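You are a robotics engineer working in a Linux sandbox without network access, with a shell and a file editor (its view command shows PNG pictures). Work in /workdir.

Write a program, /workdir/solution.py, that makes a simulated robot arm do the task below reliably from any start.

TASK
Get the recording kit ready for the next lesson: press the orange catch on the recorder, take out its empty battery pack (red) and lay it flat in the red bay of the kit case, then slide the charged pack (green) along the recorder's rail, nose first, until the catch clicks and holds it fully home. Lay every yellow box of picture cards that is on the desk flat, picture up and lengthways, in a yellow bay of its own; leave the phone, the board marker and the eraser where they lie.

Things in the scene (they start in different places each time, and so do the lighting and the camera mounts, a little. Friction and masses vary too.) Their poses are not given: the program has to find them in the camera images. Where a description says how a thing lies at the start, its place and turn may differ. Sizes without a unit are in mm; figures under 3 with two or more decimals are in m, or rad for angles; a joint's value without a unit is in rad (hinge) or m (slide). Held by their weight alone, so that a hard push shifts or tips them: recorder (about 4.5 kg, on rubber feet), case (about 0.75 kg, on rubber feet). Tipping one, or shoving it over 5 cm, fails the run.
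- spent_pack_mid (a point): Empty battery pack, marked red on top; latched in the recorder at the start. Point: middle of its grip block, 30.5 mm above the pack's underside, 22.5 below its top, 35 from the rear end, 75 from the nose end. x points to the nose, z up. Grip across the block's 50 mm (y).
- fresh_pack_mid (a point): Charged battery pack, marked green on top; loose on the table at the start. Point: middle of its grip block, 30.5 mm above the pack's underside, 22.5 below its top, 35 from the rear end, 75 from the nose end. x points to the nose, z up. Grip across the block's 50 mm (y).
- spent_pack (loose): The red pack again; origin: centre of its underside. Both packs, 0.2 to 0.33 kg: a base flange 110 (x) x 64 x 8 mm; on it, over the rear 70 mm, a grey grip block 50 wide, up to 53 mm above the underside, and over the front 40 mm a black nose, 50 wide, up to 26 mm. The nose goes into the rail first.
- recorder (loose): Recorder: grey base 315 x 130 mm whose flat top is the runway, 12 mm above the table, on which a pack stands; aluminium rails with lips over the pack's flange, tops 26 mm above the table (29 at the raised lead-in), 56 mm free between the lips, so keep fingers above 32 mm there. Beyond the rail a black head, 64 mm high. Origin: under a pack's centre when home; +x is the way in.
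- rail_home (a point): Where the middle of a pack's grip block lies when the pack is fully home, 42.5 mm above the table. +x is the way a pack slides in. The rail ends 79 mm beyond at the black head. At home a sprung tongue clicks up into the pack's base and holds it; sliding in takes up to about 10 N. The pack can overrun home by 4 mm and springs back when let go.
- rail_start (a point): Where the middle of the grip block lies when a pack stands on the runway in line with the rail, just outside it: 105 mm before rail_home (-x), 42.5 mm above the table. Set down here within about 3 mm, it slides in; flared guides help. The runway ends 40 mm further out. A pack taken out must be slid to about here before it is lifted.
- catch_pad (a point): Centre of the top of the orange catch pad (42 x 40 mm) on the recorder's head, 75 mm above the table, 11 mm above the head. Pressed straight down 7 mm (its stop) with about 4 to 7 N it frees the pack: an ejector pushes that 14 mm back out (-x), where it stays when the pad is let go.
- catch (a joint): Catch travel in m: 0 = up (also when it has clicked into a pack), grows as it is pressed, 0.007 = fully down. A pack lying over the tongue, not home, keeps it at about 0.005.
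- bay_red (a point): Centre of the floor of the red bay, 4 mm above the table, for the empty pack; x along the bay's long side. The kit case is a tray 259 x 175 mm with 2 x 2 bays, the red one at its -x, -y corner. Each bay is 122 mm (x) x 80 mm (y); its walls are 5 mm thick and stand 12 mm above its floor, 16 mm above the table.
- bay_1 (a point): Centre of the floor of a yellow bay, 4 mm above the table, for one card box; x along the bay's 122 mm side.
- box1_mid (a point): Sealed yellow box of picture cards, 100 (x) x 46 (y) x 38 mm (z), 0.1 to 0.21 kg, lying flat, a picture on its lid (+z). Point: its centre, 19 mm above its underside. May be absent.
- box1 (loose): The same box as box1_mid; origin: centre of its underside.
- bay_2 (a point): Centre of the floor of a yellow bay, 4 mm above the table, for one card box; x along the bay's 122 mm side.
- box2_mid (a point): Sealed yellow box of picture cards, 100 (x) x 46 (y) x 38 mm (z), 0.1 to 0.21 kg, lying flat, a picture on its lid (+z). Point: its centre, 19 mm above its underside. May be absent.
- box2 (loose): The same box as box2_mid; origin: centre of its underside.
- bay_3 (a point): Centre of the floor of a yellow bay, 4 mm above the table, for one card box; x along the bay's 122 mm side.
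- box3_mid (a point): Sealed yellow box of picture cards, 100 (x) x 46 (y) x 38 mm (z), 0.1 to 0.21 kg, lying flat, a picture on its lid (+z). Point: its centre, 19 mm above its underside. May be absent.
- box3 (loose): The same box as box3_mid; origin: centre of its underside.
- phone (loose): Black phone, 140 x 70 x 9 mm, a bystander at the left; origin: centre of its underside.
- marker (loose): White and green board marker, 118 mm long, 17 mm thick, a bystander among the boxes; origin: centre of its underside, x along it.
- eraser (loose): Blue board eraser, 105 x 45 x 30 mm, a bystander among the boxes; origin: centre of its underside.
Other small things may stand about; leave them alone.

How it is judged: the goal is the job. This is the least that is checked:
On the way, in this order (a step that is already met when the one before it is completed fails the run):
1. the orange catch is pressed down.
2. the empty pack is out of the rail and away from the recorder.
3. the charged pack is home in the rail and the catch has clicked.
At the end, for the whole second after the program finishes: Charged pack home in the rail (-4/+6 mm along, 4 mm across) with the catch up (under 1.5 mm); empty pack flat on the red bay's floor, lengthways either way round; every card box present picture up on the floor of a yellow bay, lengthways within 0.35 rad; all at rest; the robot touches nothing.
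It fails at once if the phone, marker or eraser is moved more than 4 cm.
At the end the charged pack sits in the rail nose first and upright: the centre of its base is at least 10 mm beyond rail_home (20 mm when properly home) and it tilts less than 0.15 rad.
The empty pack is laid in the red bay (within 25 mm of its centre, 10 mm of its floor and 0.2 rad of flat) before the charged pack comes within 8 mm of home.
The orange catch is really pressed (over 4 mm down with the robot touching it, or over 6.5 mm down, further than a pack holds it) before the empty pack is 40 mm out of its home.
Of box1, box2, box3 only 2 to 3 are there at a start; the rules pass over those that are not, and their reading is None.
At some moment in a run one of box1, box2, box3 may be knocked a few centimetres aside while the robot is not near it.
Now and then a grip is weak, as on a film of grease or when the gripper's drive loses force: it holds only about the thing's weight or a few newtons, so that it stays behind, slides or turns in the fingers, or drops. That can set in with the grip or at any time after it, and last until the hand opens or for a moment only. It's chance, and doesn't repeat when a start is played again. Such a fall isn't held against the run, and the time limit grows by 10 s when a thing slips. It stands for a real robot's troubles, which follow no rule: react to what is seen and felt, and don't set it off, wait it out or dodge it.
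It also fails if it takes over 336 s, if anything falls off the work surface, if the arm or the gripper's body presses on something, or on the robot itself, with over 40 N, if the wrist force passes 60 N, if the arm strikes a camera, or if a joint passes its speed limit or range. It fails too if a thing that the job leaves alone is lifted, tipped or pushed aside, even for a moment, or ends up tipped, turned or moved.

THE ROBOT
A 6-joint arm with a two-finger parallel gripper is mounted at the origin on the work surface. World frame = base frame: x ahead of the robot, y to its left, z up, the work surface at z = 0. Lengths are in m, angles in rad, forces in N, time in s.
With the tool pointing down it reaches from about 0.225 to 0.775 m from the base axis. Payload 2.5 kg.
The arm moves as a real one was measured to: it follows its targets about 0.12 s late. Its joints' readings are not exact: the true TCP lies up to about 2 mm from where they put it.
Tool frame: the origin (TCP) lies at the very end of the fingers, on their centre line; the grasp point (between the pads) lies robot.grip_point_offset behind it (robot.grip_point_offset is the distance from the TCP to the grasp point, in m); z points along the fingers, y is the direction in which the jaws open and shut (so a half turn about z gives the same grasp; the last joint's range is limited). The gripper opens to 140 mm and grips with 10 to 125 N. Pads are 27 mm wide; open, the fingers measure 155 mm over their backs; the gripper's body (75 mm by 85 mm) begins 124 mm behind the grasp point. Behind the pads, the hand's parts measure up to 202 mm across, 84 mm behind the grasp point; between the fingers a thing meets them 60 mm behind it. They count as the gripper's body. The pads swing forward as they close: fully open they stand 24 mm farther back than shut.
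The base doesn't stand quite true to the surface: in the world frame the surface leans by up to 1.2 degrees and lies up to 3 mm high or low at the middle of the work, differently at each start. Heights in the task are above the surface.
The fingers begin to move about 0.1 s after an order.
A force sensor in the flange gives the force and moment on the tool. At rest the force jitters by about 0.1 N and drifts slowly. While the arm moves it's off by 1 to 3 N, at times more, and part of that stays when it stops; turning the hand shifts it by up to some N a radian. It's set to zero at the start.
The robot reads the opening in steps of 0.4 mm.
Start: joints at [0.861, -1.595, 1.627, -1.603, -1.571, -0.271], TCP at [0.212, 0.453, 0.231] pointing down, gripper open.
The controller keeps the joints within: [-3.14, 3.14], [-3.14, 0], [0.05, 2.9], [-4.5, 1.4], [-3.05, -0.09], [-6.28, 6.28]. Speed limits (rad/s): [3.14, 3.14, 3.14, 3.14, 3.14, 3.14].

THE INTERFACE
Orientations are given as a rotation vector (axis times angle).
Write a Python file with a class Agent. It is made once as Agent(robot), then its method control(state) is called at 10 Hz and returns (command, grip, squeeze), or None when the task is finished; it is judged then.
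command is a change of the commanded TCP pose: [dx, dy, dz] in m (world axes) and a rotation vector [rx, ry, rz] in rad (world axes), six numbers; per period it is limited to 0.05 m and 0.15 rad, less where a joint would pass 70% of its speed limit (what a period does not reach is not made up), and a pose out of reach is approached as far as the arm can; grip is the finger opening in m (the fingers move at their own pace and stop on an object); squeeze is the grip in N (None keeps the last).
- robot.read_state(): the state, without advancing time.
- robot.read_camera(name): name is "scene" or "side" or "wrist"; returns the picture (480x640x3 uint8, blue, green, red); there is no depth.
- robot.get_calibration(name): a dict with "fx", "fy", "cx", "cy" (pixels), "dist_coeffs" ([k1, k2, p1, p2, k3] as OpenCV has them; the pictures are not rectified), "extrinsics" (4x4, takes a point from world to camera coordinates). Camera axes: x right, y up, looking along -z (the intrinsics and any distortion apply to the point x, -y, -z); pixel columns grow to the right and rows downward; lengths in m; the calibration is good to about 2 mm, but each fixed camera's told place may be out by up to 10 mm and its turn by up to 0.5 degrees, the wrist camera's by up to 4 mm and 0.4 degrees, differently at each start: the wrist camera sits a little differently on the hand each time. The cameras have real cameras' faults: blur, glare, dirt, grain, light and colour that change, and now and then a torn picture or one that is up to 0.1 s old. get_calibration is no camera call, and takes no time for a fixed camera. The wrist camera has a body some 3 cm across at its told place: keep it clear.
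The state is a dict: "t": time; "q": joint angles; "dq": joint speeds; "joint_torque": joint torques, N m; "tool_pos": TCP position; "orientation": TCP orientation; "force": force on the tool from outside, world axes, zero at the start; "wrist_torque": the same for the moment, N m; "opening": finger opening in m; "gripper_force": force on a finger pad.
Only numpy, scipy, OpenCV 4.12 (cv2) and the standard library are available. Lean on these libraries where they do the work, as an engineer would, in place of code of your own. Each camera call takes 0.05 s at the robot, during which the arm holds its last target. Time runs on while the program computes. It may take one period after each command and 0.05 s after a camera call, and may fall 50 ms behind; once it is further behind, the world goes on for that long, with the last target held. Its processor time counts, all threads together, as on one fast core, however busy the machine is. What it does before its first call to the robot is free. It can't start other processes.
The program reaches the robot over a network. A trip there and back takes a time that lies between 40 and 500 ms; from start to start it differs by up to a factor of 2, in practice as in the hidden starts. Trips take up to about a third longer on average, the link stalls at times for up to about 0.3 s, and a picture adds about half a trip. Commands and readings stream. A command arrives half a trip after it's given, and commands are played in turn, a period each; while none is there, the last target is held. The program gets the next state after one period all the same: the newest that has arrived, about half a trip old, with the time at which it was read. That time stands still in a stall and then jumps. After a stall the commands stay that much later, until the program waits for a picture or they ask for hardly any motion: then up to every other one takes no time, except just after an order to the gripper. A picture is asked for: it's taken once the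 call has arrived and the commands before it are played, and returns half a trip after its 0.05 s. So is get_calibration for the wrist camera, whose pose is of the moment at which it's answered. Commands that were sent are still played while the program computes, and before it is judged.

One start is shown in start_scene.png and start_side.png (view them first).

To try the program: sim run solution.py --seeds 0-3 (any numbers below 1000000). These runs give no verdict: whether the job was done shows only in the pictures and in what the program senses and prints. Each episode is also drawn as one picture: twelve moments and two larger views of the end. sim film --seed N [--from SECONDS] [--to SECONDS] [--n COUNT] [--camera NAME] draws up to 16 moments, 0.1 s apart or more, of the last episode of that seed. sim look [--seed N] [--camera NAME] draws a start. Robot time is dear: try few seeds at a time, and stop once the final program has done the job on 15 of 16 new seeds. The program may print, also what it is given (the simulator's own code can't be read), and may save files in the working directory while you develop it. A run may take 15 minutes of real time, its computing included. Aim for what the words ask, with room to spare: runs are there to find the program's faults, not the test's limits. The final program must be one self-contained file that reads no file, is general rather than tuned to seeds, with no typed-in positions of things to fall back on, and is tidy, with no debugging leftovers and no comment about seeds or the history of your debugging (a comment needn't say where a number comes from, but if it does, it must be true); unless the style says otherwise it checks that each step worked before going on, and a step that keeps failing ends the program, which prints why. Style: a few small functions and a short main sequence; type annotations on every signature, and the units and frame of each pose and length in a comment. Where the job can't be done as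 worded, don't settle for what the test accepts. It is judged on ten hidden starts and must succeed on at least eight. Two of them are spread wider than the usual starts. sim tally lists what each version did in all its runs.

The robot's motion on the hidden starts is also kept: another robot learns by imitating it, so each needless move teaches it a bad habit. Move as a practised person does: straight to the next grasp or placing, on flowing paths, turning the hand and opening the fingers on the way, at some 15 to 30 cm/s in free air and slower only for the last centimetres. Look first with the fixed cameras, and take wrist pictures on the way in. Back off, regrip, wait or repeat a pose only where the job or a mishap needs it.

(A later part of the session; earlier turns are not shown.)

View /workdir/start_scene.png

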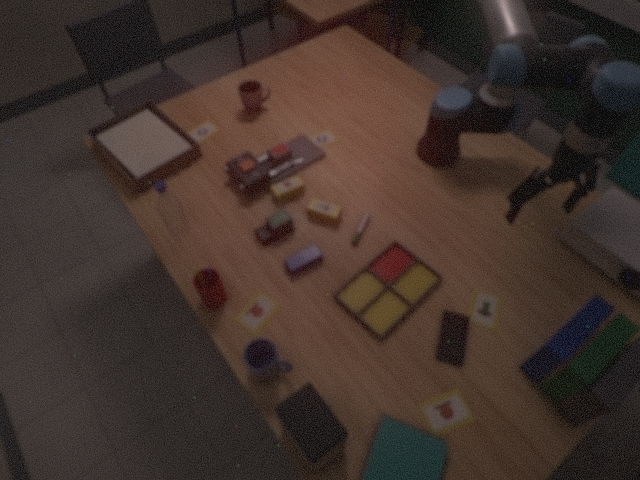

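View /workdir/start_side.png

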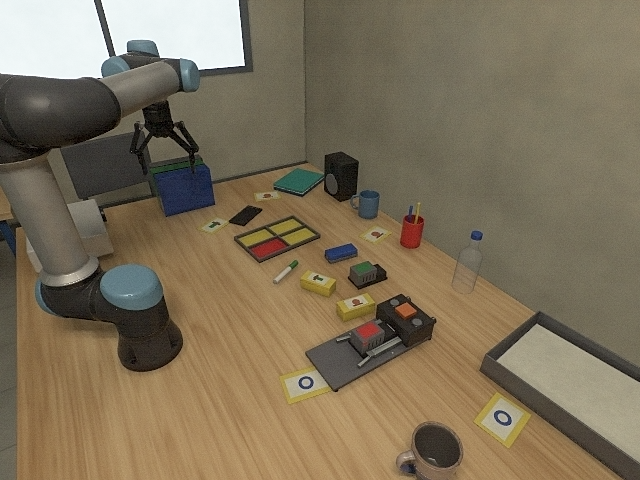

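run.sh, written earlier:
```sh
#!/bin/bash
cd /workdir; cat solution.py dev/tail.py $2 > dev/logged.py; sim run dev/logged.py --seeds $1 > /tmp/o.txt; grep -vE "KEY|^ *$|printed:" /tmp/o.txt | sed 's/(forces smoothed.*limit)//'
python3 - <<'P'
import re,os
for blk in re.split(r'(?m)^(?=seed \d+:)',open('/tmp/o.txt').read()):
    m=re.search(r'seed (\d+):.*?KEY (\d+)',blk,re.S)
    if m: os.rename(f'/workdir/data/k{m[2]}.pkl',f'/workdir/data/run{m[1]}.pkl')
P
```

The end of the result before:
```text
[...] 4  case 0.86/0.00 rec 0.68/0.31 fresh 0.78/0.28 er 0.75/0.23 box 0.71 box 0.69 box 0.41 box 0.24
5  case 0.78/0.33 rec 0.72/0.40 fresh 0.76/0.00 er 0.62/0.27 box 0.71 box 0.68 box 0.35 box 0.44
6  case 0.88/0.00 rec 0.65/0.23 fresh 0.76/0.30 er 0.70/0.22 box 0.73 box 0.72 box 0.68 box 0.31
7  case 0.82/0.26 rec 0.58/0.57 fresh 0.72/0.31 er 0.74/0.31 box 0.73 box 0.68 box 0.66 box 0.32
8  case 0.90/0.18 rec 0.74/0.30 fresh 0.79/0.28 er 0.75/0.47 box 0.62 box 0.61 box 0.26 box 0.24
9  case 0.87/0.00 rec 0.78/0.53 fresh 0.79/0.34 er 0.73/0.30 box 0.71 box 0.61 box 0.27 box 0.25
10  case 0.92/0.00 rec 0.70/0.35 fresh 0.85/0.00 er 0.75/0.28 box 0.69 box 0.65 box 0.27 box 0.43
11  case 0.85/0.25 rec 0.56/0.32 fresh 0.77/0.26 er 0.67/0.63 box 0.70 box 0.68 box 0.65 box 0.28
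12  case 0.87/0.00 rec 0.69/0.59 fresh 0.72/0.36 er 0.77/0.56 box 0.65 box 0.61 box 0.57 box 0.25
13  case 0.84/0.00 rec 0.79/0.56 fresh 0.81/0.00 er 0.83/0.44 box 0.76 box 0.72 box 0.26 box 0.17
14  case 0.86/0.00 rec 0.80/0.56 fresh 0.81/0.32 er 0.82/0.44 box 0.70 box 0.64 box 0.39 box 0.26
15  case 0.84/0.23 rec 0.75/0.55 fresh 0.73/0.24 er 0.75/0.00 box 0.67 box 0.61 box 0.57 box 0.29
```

```bash
cd /workdir && sed -n 1,560p solution.py
```

```bash
cd /workdir && sed -n '561,1130p' solution.py
```

```bash
cd /workdir/dev && cat run.sh tail.py t4.py ed.py; ls . data
```

```text
"""Swap the recorder's battery pack and put the card boxes into the kit case.

Lengths are in m, angles in rad, forces in N and times in s, unless a comment says mm.
A pose is a 4x4 matrix that takes points from a thing's own frame into one of these frames:
  world  the robot's base frame;
  table  the world frame, leaned and raised so that z = 0 is the work surface;
  hand   origin at the TCP, z up along the fingers, y across the jaws, x towards the wrist camera.
Things are modelled as coloured cuboids. Template matching finds them roughly; fitting the
models' edges to wrist pictures fixes their poses, the camera's mount and the table's lean.
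"""
from collections.abc import Callable, Generator, Sequence
from itertools import product
from typing import Any, NamedTuple

import cv2
import numpy as np
from numpy.lib.stride_tricks import sliding_window_view
from scipy import ndimage
from scipy.interpolate import make_interp_spline
from scipy.linalg import block_diag
from scipy.spatial.transform import Rotation

Array = np.ndarray

PERIOD, BLEND = 0.1, 0.45  # s: control period; time over which a path's corners are rounded
FREE_SPEED, LIFT_SPEED, SLIDE_SPEED = 0.28, 0.18, 0.12  # m/s
NEAR_SPEED, SET_SPEED, CAREFUL_SPEED = 0.1, 0.04, 0.014  # m/s
TURN_SPEED, YAW_RANGE = 1.2, 4.6  # rad/s; rad to either side of the world's x axis
LOOK_HEIGHT, SURVEY_HEIGHT = 0.085, 0.155  # m, of the TCP above the table for a wrist picture
CLEARANCE, LOW_THINGS = 0.022, 0.038  # m: gap kept over things; height assumed taken anywhere
WIDE_OPEN, FINGER_PLAY = 0.14, 0.014  # m: full opening; opening beyond a thing's width
PINCH = 0.0035  # m: so little closing past a thing's width lets the fingers slip back over it
FINGER_BACK = ((0.008, 0.002), (0.009, 0.02), (0.011, 0.038), (0.018, 0.05), (0.033, 0.07))  # m out, up
LIGHT, FIRM = 14.0, 20.0  # N of squeeze: to carry a thing; to push a pack home
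BUMP, JAM = 7.0, 20.0  # N at the wrist: unexpected contact; stuck in the rail
FAIR_SHARE = 0.53  # of a model's edges have to fit a picture
ROLL_LEAN = 1.05  # rad, enough to tip a thing onto its next face
TRIES = 3
UP = np.array([0.0, 0.0, 1.0])


class StepFailed(Exception):
    """A step keeps failing; the message says why."""


# ---------------------------------------------------------------- geometry

def pose_of(x: float = 0, y: float = 0, z: float = 0,
            yaw: float = 0, pitch: float = 0, roll: float = 0) -> Array:
    """Pose from a position (m) and turns (rad) about z, the new y and the new x."""
    pose = np.eye(4)
    pose[:3, :3] = Rotation.from_euler("ZYX", [yaw, pitch, roll]).as_matrix()
    pose[:3, 3] = x, y, z
    return pose


def coordinates(pose: Array) -> Array:
    """The inverse of pose_of: x, y, z (m), yaw, pitch, roll (rad)."""
    return np.r_[pose[:3, 3], Rotation.from_matrix(pose[:3, :3]).as_euler("ZYX")]


def apply(pose: Array, points: Array) -> Array:
    """Points (m) of a pose's own frame, in the frame the pose is given in."""
    return points @ pose[:3, :3].T + pose[:3, 3]


def relative(frame: Array, pose: Array) -> Array:
    """The pose as seen from `frame`; both are given in one common frame."""
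    return np.linalg.inv(frame) @ pose


def tilt(pose: Array) -> float:
    """Angle (rad) between the pose's z axis and that of the frame it is given in."""
    return float(np.arccos(np.clip(pose[2, 2], -1, 1)))


def heading(pose: Array) -> float:
    """Direction (rad) of the pose's x axis about the z axis of the frame it is given in."""
    return float(np.arctan2(pose[1, 0], pose[0, 0]))


# ---------------------------------------------------------------- models

WOOD, GREY, BLACK, WHITE = (100, 140, 185), (105, 105, 108), (42, 42, 45), (200, 200, 205)  # BGR
RED, GREEN, BLUE, LIGHT_GREY = (50, 50, 190), (75, 155, 60), (150, 70, 45), (125, 125, 128)
YELLOW, ORANGE, METAL = (55, 175, 195), (45, 115, 220), (165, 165, 168)


class Model:
    """Coloured cuboids, each given as (x0, x1, y0, y1, z0, z1, colour), mm in the thing's frame.

    The last cuboid is the coloured mark by which the thing is sought.
    """

    def __init__(self, *cuboids: tuple) -> None:
        self.cuboids = cuboids
        bounds = np.array([c[:6] for c in cuboids]) / 1000
        self.low, self.high = bounds[:, ::2], bounds[:, 1::2]  # m, own frame, as all below
        self.colours = np.float32([c[6] for c in cuboids])
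        self.size = self.high.max(0) - self.low.min(0)
        self.centre = self.low.min(0) + self.size / 2
        self.mark = (self.low[-1] + self.high[-1]) / 2
        self.corners = np.array([corner for box in bounds for corner in product(*box.reshape(3, 2))])

    def resting(self, turn: Array, spot: Array, floor: float) -> Array:
        """Pose (m, table frame) that is turned so, centred over a spot and lies at height `floor`."""
        x, y, _ = spot - apply(turn, self.centre)
        return pose_of(x, y, floor - apply(turn, self.corners)[:, 2].min()) @ turn

    def edges(self) -> tuple[Array, Array]:
        """Points along all edges (m, own frame) and the edges' directions."""
        step = max(0.003, self.size.max() / 50)
        points, directions = [], []
        for low, high in zip(self.low, self.high):
            for axis in range(3):
                along = np.arange(low[axis] + 0.003, high[axis] - 0.002, step)
                for corner in ((0, 0, 0), (0, 0, 1), (0, 1, 0), (0, 1, 1)):
                    line = np.tile(np.where(np.roll(corner, axis), high, low), (len(along), 1))
                    line[:, axis] = along
                    points.append(line)
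                    directions.append(np.tile(np.eye(3)[axis], (len(along), 1)))
        return np.hsplit(np.unique(np.hstack([np.vstack(points), np.vstack(directions)]), axis=0), 2)


PACK = ((-55, 55, -32, 32, 0, 8, BLACK), (15, 55, -25, 25, 8, 24, BLACK),
        (-55, 15, -25, 25, 8, 50.5, GREY))
SPENT_PACK = Model(*PACK, (-45, 5, -18, 18, 53.3, 53.3, RED))
FRESH_PACK = Model(*PACK, (-45, 5, -18, 18, 53.3, 53.3, GREEN))
RECORDER = Model((-165, 150, -65, 65, 3, 12, GREY), (59.5, 150, -64.7, 64.7, 12, 64, BLACK),
                 (-44, 59, 28, 45.5, 21, 26, METAL), (-44, 59, -45.5, -28, 21, 26, METAL),
                 (84, 126, -20, 20, 64, 75, ORANGE))
LOADED_RECORDER = Model(*RECORDER.cuboids, *SPENT_PACK.cuboids)
CASE = Model(*[(x - 2.5, x + 2.5, -87.5, 87.5, 1, 16, LIGHT_GREY) for x in (-127, 0, 127)],
             *[(-129.5, 129.5, y - 2.5, y + 2.5, 1, 16, LIGHT_GREY) for y in (-85, 0, 85)],
             (2.5, 124.5, 2.5, 82.5, 3, 4, YELLOW), (2.5, 124.5, -82.5, -2.5, 3, 4, YELLOW),
             (-124.5, -2.5, 2.5, 82.5, 3, 4, YELLOW), (-124.5, -2.5, -82.5, -2.5, 3, 4, RED))
BOX = Model((-31, 31, -18, 18, 38.3, 38.3, WHITE), (-50, 50, -23, 23, 0, 37, YELLOW))
ERASER = Model((-52.5, 52.5, -22.5, 22.5, 0, 30, BLUE))
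LANDMARKS = (RECORDER, LOADED_RECORDER, CASE, FRESH_PACK)  # whose distance shows well
MARKER = Model((-59, 20, -7, 7, 2, 15, WHITE), (20, 59, -8, 8, 1, 16, GREEN))


class Thing:
    """A model and where it is believed to lie."""

    def __init__(self, name: str, model: Model, pose: Array) -> None:
        self.name, self.model = name, model
        self.pose = pose  # m, table frame
        self.upset = False  # whether it may have fallen, so that it need not be standing level

    def centre(self) -> Array:
        """Middle of the thing, m in the table frame."""
        return apply(self.pose, self.model.centre)

    def corners(self) -> Array:
        """Corners of the thing's cuboids, m in the table frame."""
        return apply(self.pose, self.model.corners)

    def covers(self, points: Array, margin: float) -> Array:
        """Which points (m, table frame) lie within `margin` m of the thing, seen from above."""
        unturn = pose_of(yaw=-heading(self.pose))
        corners, points = apply(unturn @ self.pose, self.model.corners), apply(unturn, points)
        return ((points > corners.min(0) - margin) & (points < corners.max(0) + margin))[..., :2].all(-1)


def tip_setback(opening: float) -> float:
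    """How far (m) the fingertips stand behind the TCP at an opening (m)."""
    return 0.0999 - float(np.sqrt(0.1 ** 2 - (opening / 2 - 0.0049) ** 2))


def hand_models(opening: float) -> tuple[Model, Model]:
    """The pads, and a rough hull of the linkage behind them, in the hand frame; opening in m."""
    y, z = 500 * opening, 1000 * tip_setback(opening)  # mm
    pads = [(-12.7, 12.7, a, a + 6.5, z + 2, z + 65, BLACK) for a in (y, -y - 6.5)]
    links = [(-22, 22, a, a + 55, z + 52, 110, BLACK) for a in (y - 3, -y - 52)]
    roots = [(-22, 22, a, a + 70, 100, 160, BLACK) for a in (y / 3 + 8, -y / 3 - 78)]
    return Model(*pads), Model(*links, *roots, (-38, 6, -45, 45, 140, 145, BLACK))


def cast(things: Sequence[Thing], origin: Array, targets: Array) -> tuple[Array, Array]:
    """Trace rays from origin through targets (m, table frame).

    Returns where each ray first meets a thing (1 = at its target, inf = never) and the colour.
    """
    depth = np.full(len(targets), np.inf, np.float32)
    colour = np.tile(np.float32(WOOD), (len(targets), 1))
    for thing in things:
        turn, model = thing.pose[:3, :3], thing.model
        start = (origin - thing.pose[:3, 3]) @ turn
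        slope = np.float32(1 / (turn.T @ (targets - origin).T + 1e-12))
        a = np.float32(model.low - start)[:, :, None] * slope
        b = np.float32(model.high - start)[:, :, None] * slope
        faces = np.minimum(a, b)
        entry = faces.max(1)
        entry[entry > np.maximum(a, b).min(1)] = np.inf
        rays = np.flatnonzero(entry.min(0) < depth)
        cuboid = entry[:, rays].argmin(0)
        level = abs(turn[2, faces[cuboid, :, rays].argmax(1)])  # 1 for a top face, 0 for a side
        depth[rays] = entry[cuboid, rays]
        colour[rays] = model.colours[cuboid] * (0.65 + 0.35 * level[:, None])
    return depth, colour


# ---------------------------------------------------------------- finding things roughly

class View(NamedTuple):
    """A picture and what is needed to project into it."""
    image: Array  # float32 BGR
    smooth: Array  # the same, blurred
    lens: dict
    camera: Array  # pose, m, table frame; looks along -z
    hand: tuple[Thing, ...] = ()  # pads and linkage, in a wrist picture


def project(lens: dict, points: Array) -> Array:
    """Pixels (column, row) of points given in m in the camera frame."""
    k1, k2, p1, p2, k3 = lens["dist_coeffs"]
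    x, y = points[..., 0] / -points[..., 2], points[..., 1] / points[..., 2]
    r2 = np.minimum(x * x + y * y, 1.5)  # the polynomial would fold far points into the picture
    radial = 1 + r2 * (k1 + r2 * (k2 + r2 * k3)) + 2 * (p1 * y + p2 * x)
    return np.stack([lens["fx"] * (x * radial + p2 * r2) + lens["cx"],
                     lens["fy"] * (y * radial + p1 * r2) + lens["cy"]], -1)


def features(image: Array) -> Array:
    """Brightness and two hues of BGR values, scaled so that the lighting matters little."""
    b, g, r = np.moveaxis(image + 4, -1, 0)
    total = b + g + r
    return np.stack([0.18 * np.log(total), 1.5 * (2 * g - r - b) / total, (r - b) / total], -1)


def level_grid(centre: Array, count: int, cell: float) -> Array:
    """Level square of points `cell` m apart, `count` to each side of centre (m, table frame)."""
    x, y = np.mgrid[-count:count + 1, -count:count + 1] * cell
    return np.dstack([x, y, 0 * x]) + centre


def rectify(view: View, grid: Array) -> tuple[Array, Array]:
    """The picture's features at a grid of points (m, table frame), and which points it shows."""
    pixels = np.float32(project(view.lens, apply(np.linalg.inv(view.camera), grid)))
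    patch = cv2.remap(view.smooth, pixels, None, cv2.INTER_LINEAR, borderValue=(np.nan,) * 3)
    hidden = np.isfinite(cast(view.hand, view.camera[:3, 3], grid.reshape(-1, 3))[0])
    hidden = hidden.reshape(grid.shape[:2]) | np.isnan(patch[..., 0])
    patch[hidden] = WOOD if hidden.all() else np.median(patch[~hidden], axis=0)
    return features(cv2.GaussianBlur(patch, (3, 3), 0.7)), ~hidden


def correlate(seen: Array, templates: Array, masks: Array) -> Array:
    """Masked, normalised correlation of each template at each shift over `seen`, in one batch."""
    windows = sliding_window_view(seen, masks.shape[1:], axis=(0, 1))
    masks = np.float32(masks).reshape(len(masks), -1)
    area = masks.sum(1) + 1e-6
    overlap = seen_spread = template_spread = 0
    for channel in range(3):
        window = windows[:, :, channel].reshape(-1, masks.shape[1]) - seen[..., channel].mean()
        template = templates[..., channel].reshape(masks.shape)
        template = masks * (template - ((template * masks).sum(1) / area)[:, None])
        overlap += window @ template.T
        seen_spread += window ** 2 @ masks.T - (window @ masks.T) ** 2 / area
        template_spread += (template ** 2).sum(1)
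    scores = overlap / np.sqrt((seen_spread + 0.03 * template_spread) * template_spread + 1e-9)
    return scores.T.reshape(-1, *windows.shape[:2])


def match(model: Model, guesses: Sequence[Array], radius: float, views: Sequence[View],
          others: Sequence[Thing]) -> tuple[float, Array]:
    """Slide renderings of the guessed poses (table frame) up to `radius` m over the pictures.

    The guesses share the place of the model's mark. Returns the best correlation and its pose.
    """
    pivot = apply(guesses[0], model.mark)
    reach = np.linalg.norm((model.size / 2 + abs(model.centre - model.mark))[:2]) + 0.018
    cell = min(reach / 17, 0.009)
    count, slide = int(reach / cell), int(np.ceil(radius / cell))
    grid = level_grid(pivot, count, cell)
    rays, shifts = grid.reshape(-1, 3), level_grid(np.zeros(3), slide, cell)
    near = [t for t in others if np.linalg.norm(t.centre() - pivot) < reach + t.model.size[0] / 2]
    scores = np.zeros((len(guesses), *shifts.shape[:2]))
    for view in views:
        backdrop = cast(near, view.camera[:3, 3], rays)[1]
        templates, masks = [], []
        for guess in guesses:
            depth, colour = cast([Thing("", model, guess)], view.camera[:3, 3], rays)
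            inside = np.isfinite(depth)
            drawn = np.where(inside[:, None], colour, backdrop).reshape(grid.shape)
            templates.append(cv2.GaussianBlur(drawn, (3, 3), 0.8))
            masks.append(cv2.dilate(np.uint8(inside).reshape(grid.shape[:2]), np.ones((5, 5))))
        seen, shown = rectify(view, level_grid(pivot, count + slide, cell))
        masks = np.array(masks) * shown[slide:-slide, slide:-slide]
        scores += correlate(seen, features(np.array(templates)), masks) / len(views)
    for twin in (thing for thing in others if thing.model is model):
        scores[:, np.linalg.norm((pivot + shifts - twin.centre()) * [1, 1, 2], axis=2) < 0.04] = -1
    best, i, j = np.unravel_index(scores.argmax(), scores.shape)
    return float(scores.max()), pose_of(*shifts[i, j]) @ guesses[best]


def turned(model: Model, pose: Array, angles: Array) -> list[Array]:
    """The pose (table frame) turned by each angle (rad) about the vertical through the mark."""
    pivot = apply(pose, model.mark)
    centred = pose_of(*-pivot) @ pose
    return [pose_of(*pivot, angle) @ centred for angle in angles]


def search(model: Model, guess: Array, radius: float, views: Sequence[View],
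           others: Sequence[Thing]) -> tuple[float, Array]:
    """Best correlation and pose (table frame) at any heading within `radius` m of the guess."""
    span = np.pi if model in (BOX, ERASER) and tilt(guess) < 0.1 else 2 * np.pi
    guess = match(model, turned(model, guess, np.arange(0, span, np.pi / 8)), radius, views, others)[1]
    return match(model, turned(model, guess, np.linspace(-0.18, 0.18, 7)), 0.012, views, others)


def colour_spots(model: Model, views: Sequence[View], others: Sequence[Thing]) -> Array:
    """Places within reach (m, table frame) that have the colour of the model's mark, best first."""
    cell = 0.008
    grid = level_grid(np.array([0.5, 0, model.mark[2]]), 80, cell)
    hue = (features(model.colours[-1]) - features(np.float32(WOOD)))[1:]
    response = sum(rectify(view, grid)[0][..., 1:] @ hue for view in views)
    blur = 0.3 * np.mean((model.high[-1] - model.low[-1])[:2]) / cell
    free = (abs(np.hypot(grid[..., 0], grid[..., 1]) - 0.53) < 0.31) & (grid[..., 0] > 0.1)
    for thing in others:
        free &= ~thing.covers(grid, 0.012)
    response = ndimage.gaussian_filter((response - np.median(response[free])) * free, blur)
    peaks = free & (response == ndimage.maximum_filter(response, 7))
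    peaks &= response > 0.25 * response.max()
    return grid[peaks][np.argsort(-response[peaks])]


def sightings(model: Model, views: Sequence[View],
              others: Sequence[Thing]) -> list[tuple[float, Array]]:
    """Correlations and poses (table frame) of the model at its likeliest places, best first."""
    found = [search(model, pose_of(*(spot - model.mark)), 0.03, views, others)
             for spot in colour_spots(model, views, others)[:5]]
    spine = model.centre + np.outer([-0.4, -0.2, 0, 0.2, 0.4], [model.size[0], 0, 0])
    return sorted(((score, pose) for score, pose in found
                   if not any(thing.covers(apply(pose, spine), 0.014).any() for thing in others)),
                  key=lambda sighting: -sighting[0])


def evidence(thing: Thing, view: View, others: Sequence[Thing]) -> float:
    """How much of a picture the thing accounts for that the other things don't."""
    grid = level_grid(thing.centre(), 24, 0.003)
    seen, shown = rectify(view, grid)
    drawn = (cast(things, view.camera[:3, 3], grid.reshape(-1, 3))[1].reshape(grid.shape)
             for things in (others, [thing, *others]))
    absent, present = (features(cv2.GaussianBlur(image, (3, 3), 0.7)) for image in drawn)
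    signature = (present - absent)[shown]
    surprise = (seen - np.median(seen - present, axis=(0, 1)) - absent)[shown]
    return float(np.sum(signature * surprise) / (np.linalg.norm(signature) + 1e-6))


# ---------------------------------------------------------------- measuring things exactly

def visible_edges(thing: Thing, view: View, others: Sequence[Thing]) -> tuple[Array, Array, Array]:
    """Edge points in view (m, own frame), their normals in the picture and their colour steps."""
    points, directions = thing.model.edges()
    eye, spots = view.camera[:3, 3], apply(thing.pose, points)
    across = np.cross(spots - eye, directions @ thing.pose[:3, :3].T)
    across *= 0.0002 / np.linalg.norm(across, axis=1, keepdims=True)
    things = [thing, *others, *view.hand]
    depth, colour = cast(things, eye, np.vstack([spots, spots + across, spots - across]))
    depth, colour = depth.reshape(3, -1), colour.reshape(3, -1, 3)
    to_camera = np.linalg.inv(view.camera)
    pixels = project(view.lens, apply(to_camera, spots))
    tangents = project(view.lens, apply(to_camera @ thing.pose, points + 0.001 * directions)) - pixels
    lengths = np.linalg.norm(tangents, axis=1)
    normals = tangents[:, ::-1] * [1, -1] / lengths[:, None]
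    aside = project(view.lens, apply(to_camera, spots + across)) - pixels
    steps = (colour[1] - colour[2]) * np.sign((aside * normals).sum(1))[:, None]
    inside = ((pixels > 12) & (pixels < np.array(view.image.shape[1::-1]) - 12)).all(1)
    keep = inside & (depth[0] > 0.998) & (depth.min(0) > 0.9) & (abs(steps).max(1) > 25) & (lengths > 0.6)
    return points[keep], normals[keep], steps[keep]


def edge_offsets(image: Array, pixels: Array, normals: Array, steps: Array,
                 reach: int) -> tuple[Array, Array]:
    """Distance (pixels) along each normal to the expected colour step, and its clarity, 0 to 1."""
    shifts = np.arange(-reach - 1, reach + 1.1, 0.5)
    lines = np.float32(pixels[:, None] + shifts[:, None] * normals[:, None])
    stress_hue = np.eye(3) - 0.5 / 3
    profile = cv2.remap(image, lines, None, cv2.INTER_LINEAR) @ stress_hue
    change, steps = profile[:, 4:] - profile[:, :-4], steps @ stress_hue
    agreement = np.einsum("nsc,nc->ns", change, steps / np.linalg.norm(steps, axis=1)[:, None])
    strength = np.sqrt(np.maximum(agreement, 0) * np.linalg.norm(change, axis=2))
    strength = ndimage.gaussian_filter1d(strength, 1.0)
    crests = strength * (strength == ndimage.maximum_filter1d(strength, 3))
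    peak = (crests * np.exp(-0.5 * (shifts[2:-2] / reach) ** 2))[:, 1:-1].argmax(1) + 1
    left, top, right = (strength[np.arange(len(peak)), peak + k] for k in (-1, 0, 1))
    offsets = shifts[peak + 2] + 0.25 * (right - left) / np.maximum(2 * top - left - right, 1e-6)
    found = (top >= np.maximum(left, right)) & (top > 0.06 * profile.mean((1, 2)) + 1)
    return np.where(found, offsets, 1e3), np.clip(top / (np.percentile(top, 75) + 1e-6), 0.3, 1) ** 2


def fit_edges(thing: Thing, view: View, others: Sequence[Thing],
              in_camera: Callable[[Array], Array], prior: Array) -> tuple[Array, Array, float]:
    """Fit unknowns of mean zero and covariance `prior`; in_camera makes them a camera-frame pose.

    Returns the unknowns, their covariance and the share of the model's edges that fit the picture.
    """
    points, normals, steps = visible_edges(thing, view, others)
    unknowns = np.zeros(len(prior))
    if len(points) < 25:
        return unknowns, prior, 0.0
    pixels = project(view.lens, apply(in_camera(unknowns), points))
    moved = np.array([apply(in_camera(step), points) for step in 1e-5 * np.eye(len(prior))])
    jacobian = ((project(view.lens, moved) - pixels) * normals).sum(2).T / 1e-5
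    for reach, scale in ((10, 4.0), (6, 2.0), (4, 1.0), (3, 0.7)):  # pixels
        misfit, clarity = edge_offsets(view.image, pixels, normals, steps, reach)
        for _ in range(4):
            weighted = jacobian.T * clarity / (1 + (misfit / scale / 1.5) ** 2) ** 2 / (1.5 * scale) ** 2
            covariance = np.linalg.inv(weighted @ jacobian + np.linalg.inv(prior))
            change = covariance @ (weighted @ misfit - np.linalg.solve(prior, unknowns))
            unknowns, misfit = unknowns + change, misfit - jacobian @ change
        pixels = project(view.lens, apply(in_camera(unknowns), points))
    rarity = 1 / (10 + ((normals @ normals.T) ** 2).sum(1))  # every direction counts alike
    return unknowns, covariance, float(np.average(abs(misfit) < 1.2, weights=rarity))


# How far a pose may differ from its guess: x, y, z (m), yaw, pitch, roll (rad) in its own frame.
FIXED = np.array([2e-4, 1e-4, 3e-4, 3e-3, 3e-3, 3e-3])
STANDING = np.array([0.02, 0.02, 8e-4, 0.2, 5e-3, 5e-3])
HELD = np.array([1e-3, 5e-4, 1e-3, 5e-3, 0.01, 5e-3])
SLID = np.array([0.02, 5e-4, 0.02, 5e-3, 0.01, 5e-3])
TURNED = np.array([0.02, 5e-4, 0.02, 5e-3, 0.2, 5e-3])
FALLEN = np.array([0.02, 0.02, 0.02, 0.3, 0.3, 0.3])


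class Shot(NamedTuple):
    """A wrist picture as it was taken."""
    image: Array
    hand: Array  # pose, m, world frame
    opening: float  # m
    held: tuple[Thing, ...] = ()  # what is between the fingers


class Eyes:
    """The cameras, and a running estimate of the wrist camera's mount and the table's lean."""

    def __init__(self, robot: Any, hand: Array) -> None:
        """`hand` is the pose (m, world frame) at which the hand is standing still."""
        self.robot = robot
        self.lenses = {name: robot.get_calibration(name) for name in ("scene", "side", "wrist")}
        self.mount = np.linalg.inv(self.lenses["wrist"]["extrinsics"] @ hand)  # m, hand frame
        # The mount's six coordinates (m, rad, camera frame); the table's height (m), pitch, roll.
        self.errors = np.zeros(9)
        self.covariance = np.diag([0.0025] * 3 + [0.003] * 3 + [0.0025, 0.012, 0.012]) ** 2

    def table(self, change: Array | float = 0.0) -> Array:
        """Pose (m, world frame) of the table frame, if the errors were changed by so much."""
        height, pitch, roll = (self.errors + change)[6:]
        return pose_of(0, 0, height + 0.5 * pitch, 0, pitch, roll)  # height counts at x = 0.5 m

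    def wrist_camera(self, hand: Array, change: Array | float = 0.0) -> Array:
        """Pose (m, table frame) of the wrist camera for a hand pose in the world frame."""
        return relative(self.table(change), hand @ self.mount @ pose_of(*(self.errors + change)[:6]))

    def view(self, name: str, image: Array, camera: Array, *hand: Thing) -> View:
        """Wrap a picture taken from a camera pose (m, table frame)."""
        image = np.float32(image)
        return View(image, cv2.blur(image, (3, 3)), self.lenses[name], camera, hand)

    def fixed_views(self) -> list[View]:
        """Take a picture with each fixed camera."""
        return [self.view(name, self.robot.read_camera(name),
                          np.linalg.inv(self.lenses[name]["extrinsics"] @ self.table()))
                for name in ("scene", "side")]

    def wrist_view(self, shot: Shot) -> View:
        """A wrist picture, placed according to the present estimates."""
        hand = relative(self.table(), shot.hand)
        parts = (Thing("hand", model, hand) for model in hand_models(shot.opening))
        return self.view("wrist", shot.image, self.wrist_camera(shot.hand), *parts, *shot.held)

    def calibrate(self, shot: Shot) -> None:
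        """Find how the wrist camera sits on the hand from where it sees the pads."""
        self.measure(self.wrist_view(shot).hand[0], shot, [], FIXED, learn=True)

    def measure(self, thing: Thing, shot: Shot, others: Sequence[Thing], freedom: Array,
                learn: bool = False) -> float:
        """Fit the thing's pose to a wrist picture; returns the share of its edges that fit.

        With `learn`, a good fit also improves the estimates of the mount and the table.
        """
        def in_camera(unknowns: Array) -> Array:
            change = unknowns[:9] * (np.arange(9) < (6 if freedom is FIXED else 9 if freedom is STANDING else 0))
            return relative(self.wrist_camera(shot.hand, change), thing.pose @ pose_of(*unknowns[9:]))

        prior = block_diag(self.covariance, np.diag(freedom ** 2))
        unknowns, covariance, share = fit_edges(thing, self.wrist_view(shot), others, in_camera, prior)
        thing.pose = thing.pose @ pose_of(*unknowns[9:] * (freedom > 0.01))
        if learn and share >= FAIR_SHARE:
            self.errors, self.covariance = self.errors + unknowns[:9], covariance[:9, :9]
        return share


# ---------------------------------------------------------------- the desk

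HOME, ENTRY = pose_of(0, 0, 0.012), pose_of(-0.118, 0, 0.012)  # of a pack, m, recorder frame
IN_RAIL = -0.08  # m from home: further in than this the rail keeps a pack in line
CATCH = pose_of(0.105, 0, 0.075)  # top of the pad, m, recorder frame
CATCH_TRAVEL, EJECTION, OVERRUN = 0.007, 0.014, 0.0025  # m; the last is pushed beyond home
RED_BAY, *YELLOW_BAYS = (pose_of(x, y, 0.004)  # middles of the floors, m, case frame
                         for x in (-0.0635, 0.0635) for y in (-0.0425, 0.0425))
BAY_SIZE = np.array([0.122, 0.080])  # m
EITHER_WAY = [np.eye(4), pose_of(yaw=np.pi)]
NUDGES = [(0, 0), (0.005, 0.002), (-0.005, -0.002), (0.009, -0.003), (-0.009, 0.003)]  # m, own frame
RESTS = ([pose_of(roll=roll) for roll in (0, 0.6, -0.6, np.pi / 2, -np.pi / 2, np.pi)]
         + [pose_of(pitch=pitch) for pitch in (0.35, -0.35, -np.pi / 2)])  # ways to lie after a fall


class Desk:
    """What lies where."""

    def __init__(self, eyes: Eyes) -> None:
        """Find everything with the fixed cameras."""
        self.eyes = eyes
        self.things: list[Thing] = []
        self.views = eyes.fixed_views()
        self.case = self.discover("kit case", CASE)
        self.recorder = self.discover("recorder", LOADED_RECORDER)
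        self.fresh = self.discover("charged pack", FRESH_PACK)
        self.things += [Thing("eraser", ERASER, pose)
                        for score, pose in sightings(ERASER, self.views, self.things) if score > 0.5]
        self.boxes = [self.discover("card box", BOX) for _ in range(2)]
        self.seek_third_box(self.views)
        self.things += [Thing("marker", MARKER, pose)
                        for _, pose in sightings(MARKER, self.views, self.things)[:1]]

    def discover(self, name: str, model: Model) -> Thing:
        """Add a thing that has to be there, taking new pictures if it doesn't show."""
        for _ in range(TRIES):
            found = sightings(model, self.views, self.things)
            if found and found[0][0] > 0.44:
                self.things.append(Thing(name, model, found[0][1]))
                return self.things[-1]
            self.views = self.eyes.fixed_views()
        raise StepFailed(f"the fixed cameras don't show the {name}")

    def seek_third_box(self, views: Sequence[View]) -> None:
        """Add one more box if the fixed pictures show one."""
        found = sightings(BOX, views, self.things)
        if found and found[0][0] > 0.48:
            self.boxes.append(Thing("card box", BOX, found[0][1]))
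            self.things.append(self.boxes[-1])

    def others(self, thing: Thing | None) -> list[Thing]:
        """All things but this one."""
        return [other for other in self.things if other is not thing]

    def floor(self, point: Array) -> float:
        """Height (m) of the runway, bay floor or table under a point (m, table frame)."""
        for base, height in ((self.recorder, HOME[2, 3]), (self.case, RED_BAY[2, 3])):
            if base.covers(point, 0.0):
                return height
        return 0.0

    def ceiling(self, start: Array, end: Array, margin: float, ignored: Thing | None) -> float:
        """Height (m) of the tallest thing within `margin` m of a line (m, table frame)."""
        line = np.linspace(start, end, 30)
        return max([LOW_THINGS] + [thing.corners()[:, 2].max()
                                   for thing in self.others(ignored) if thing.covers(line, margin).any()])
```

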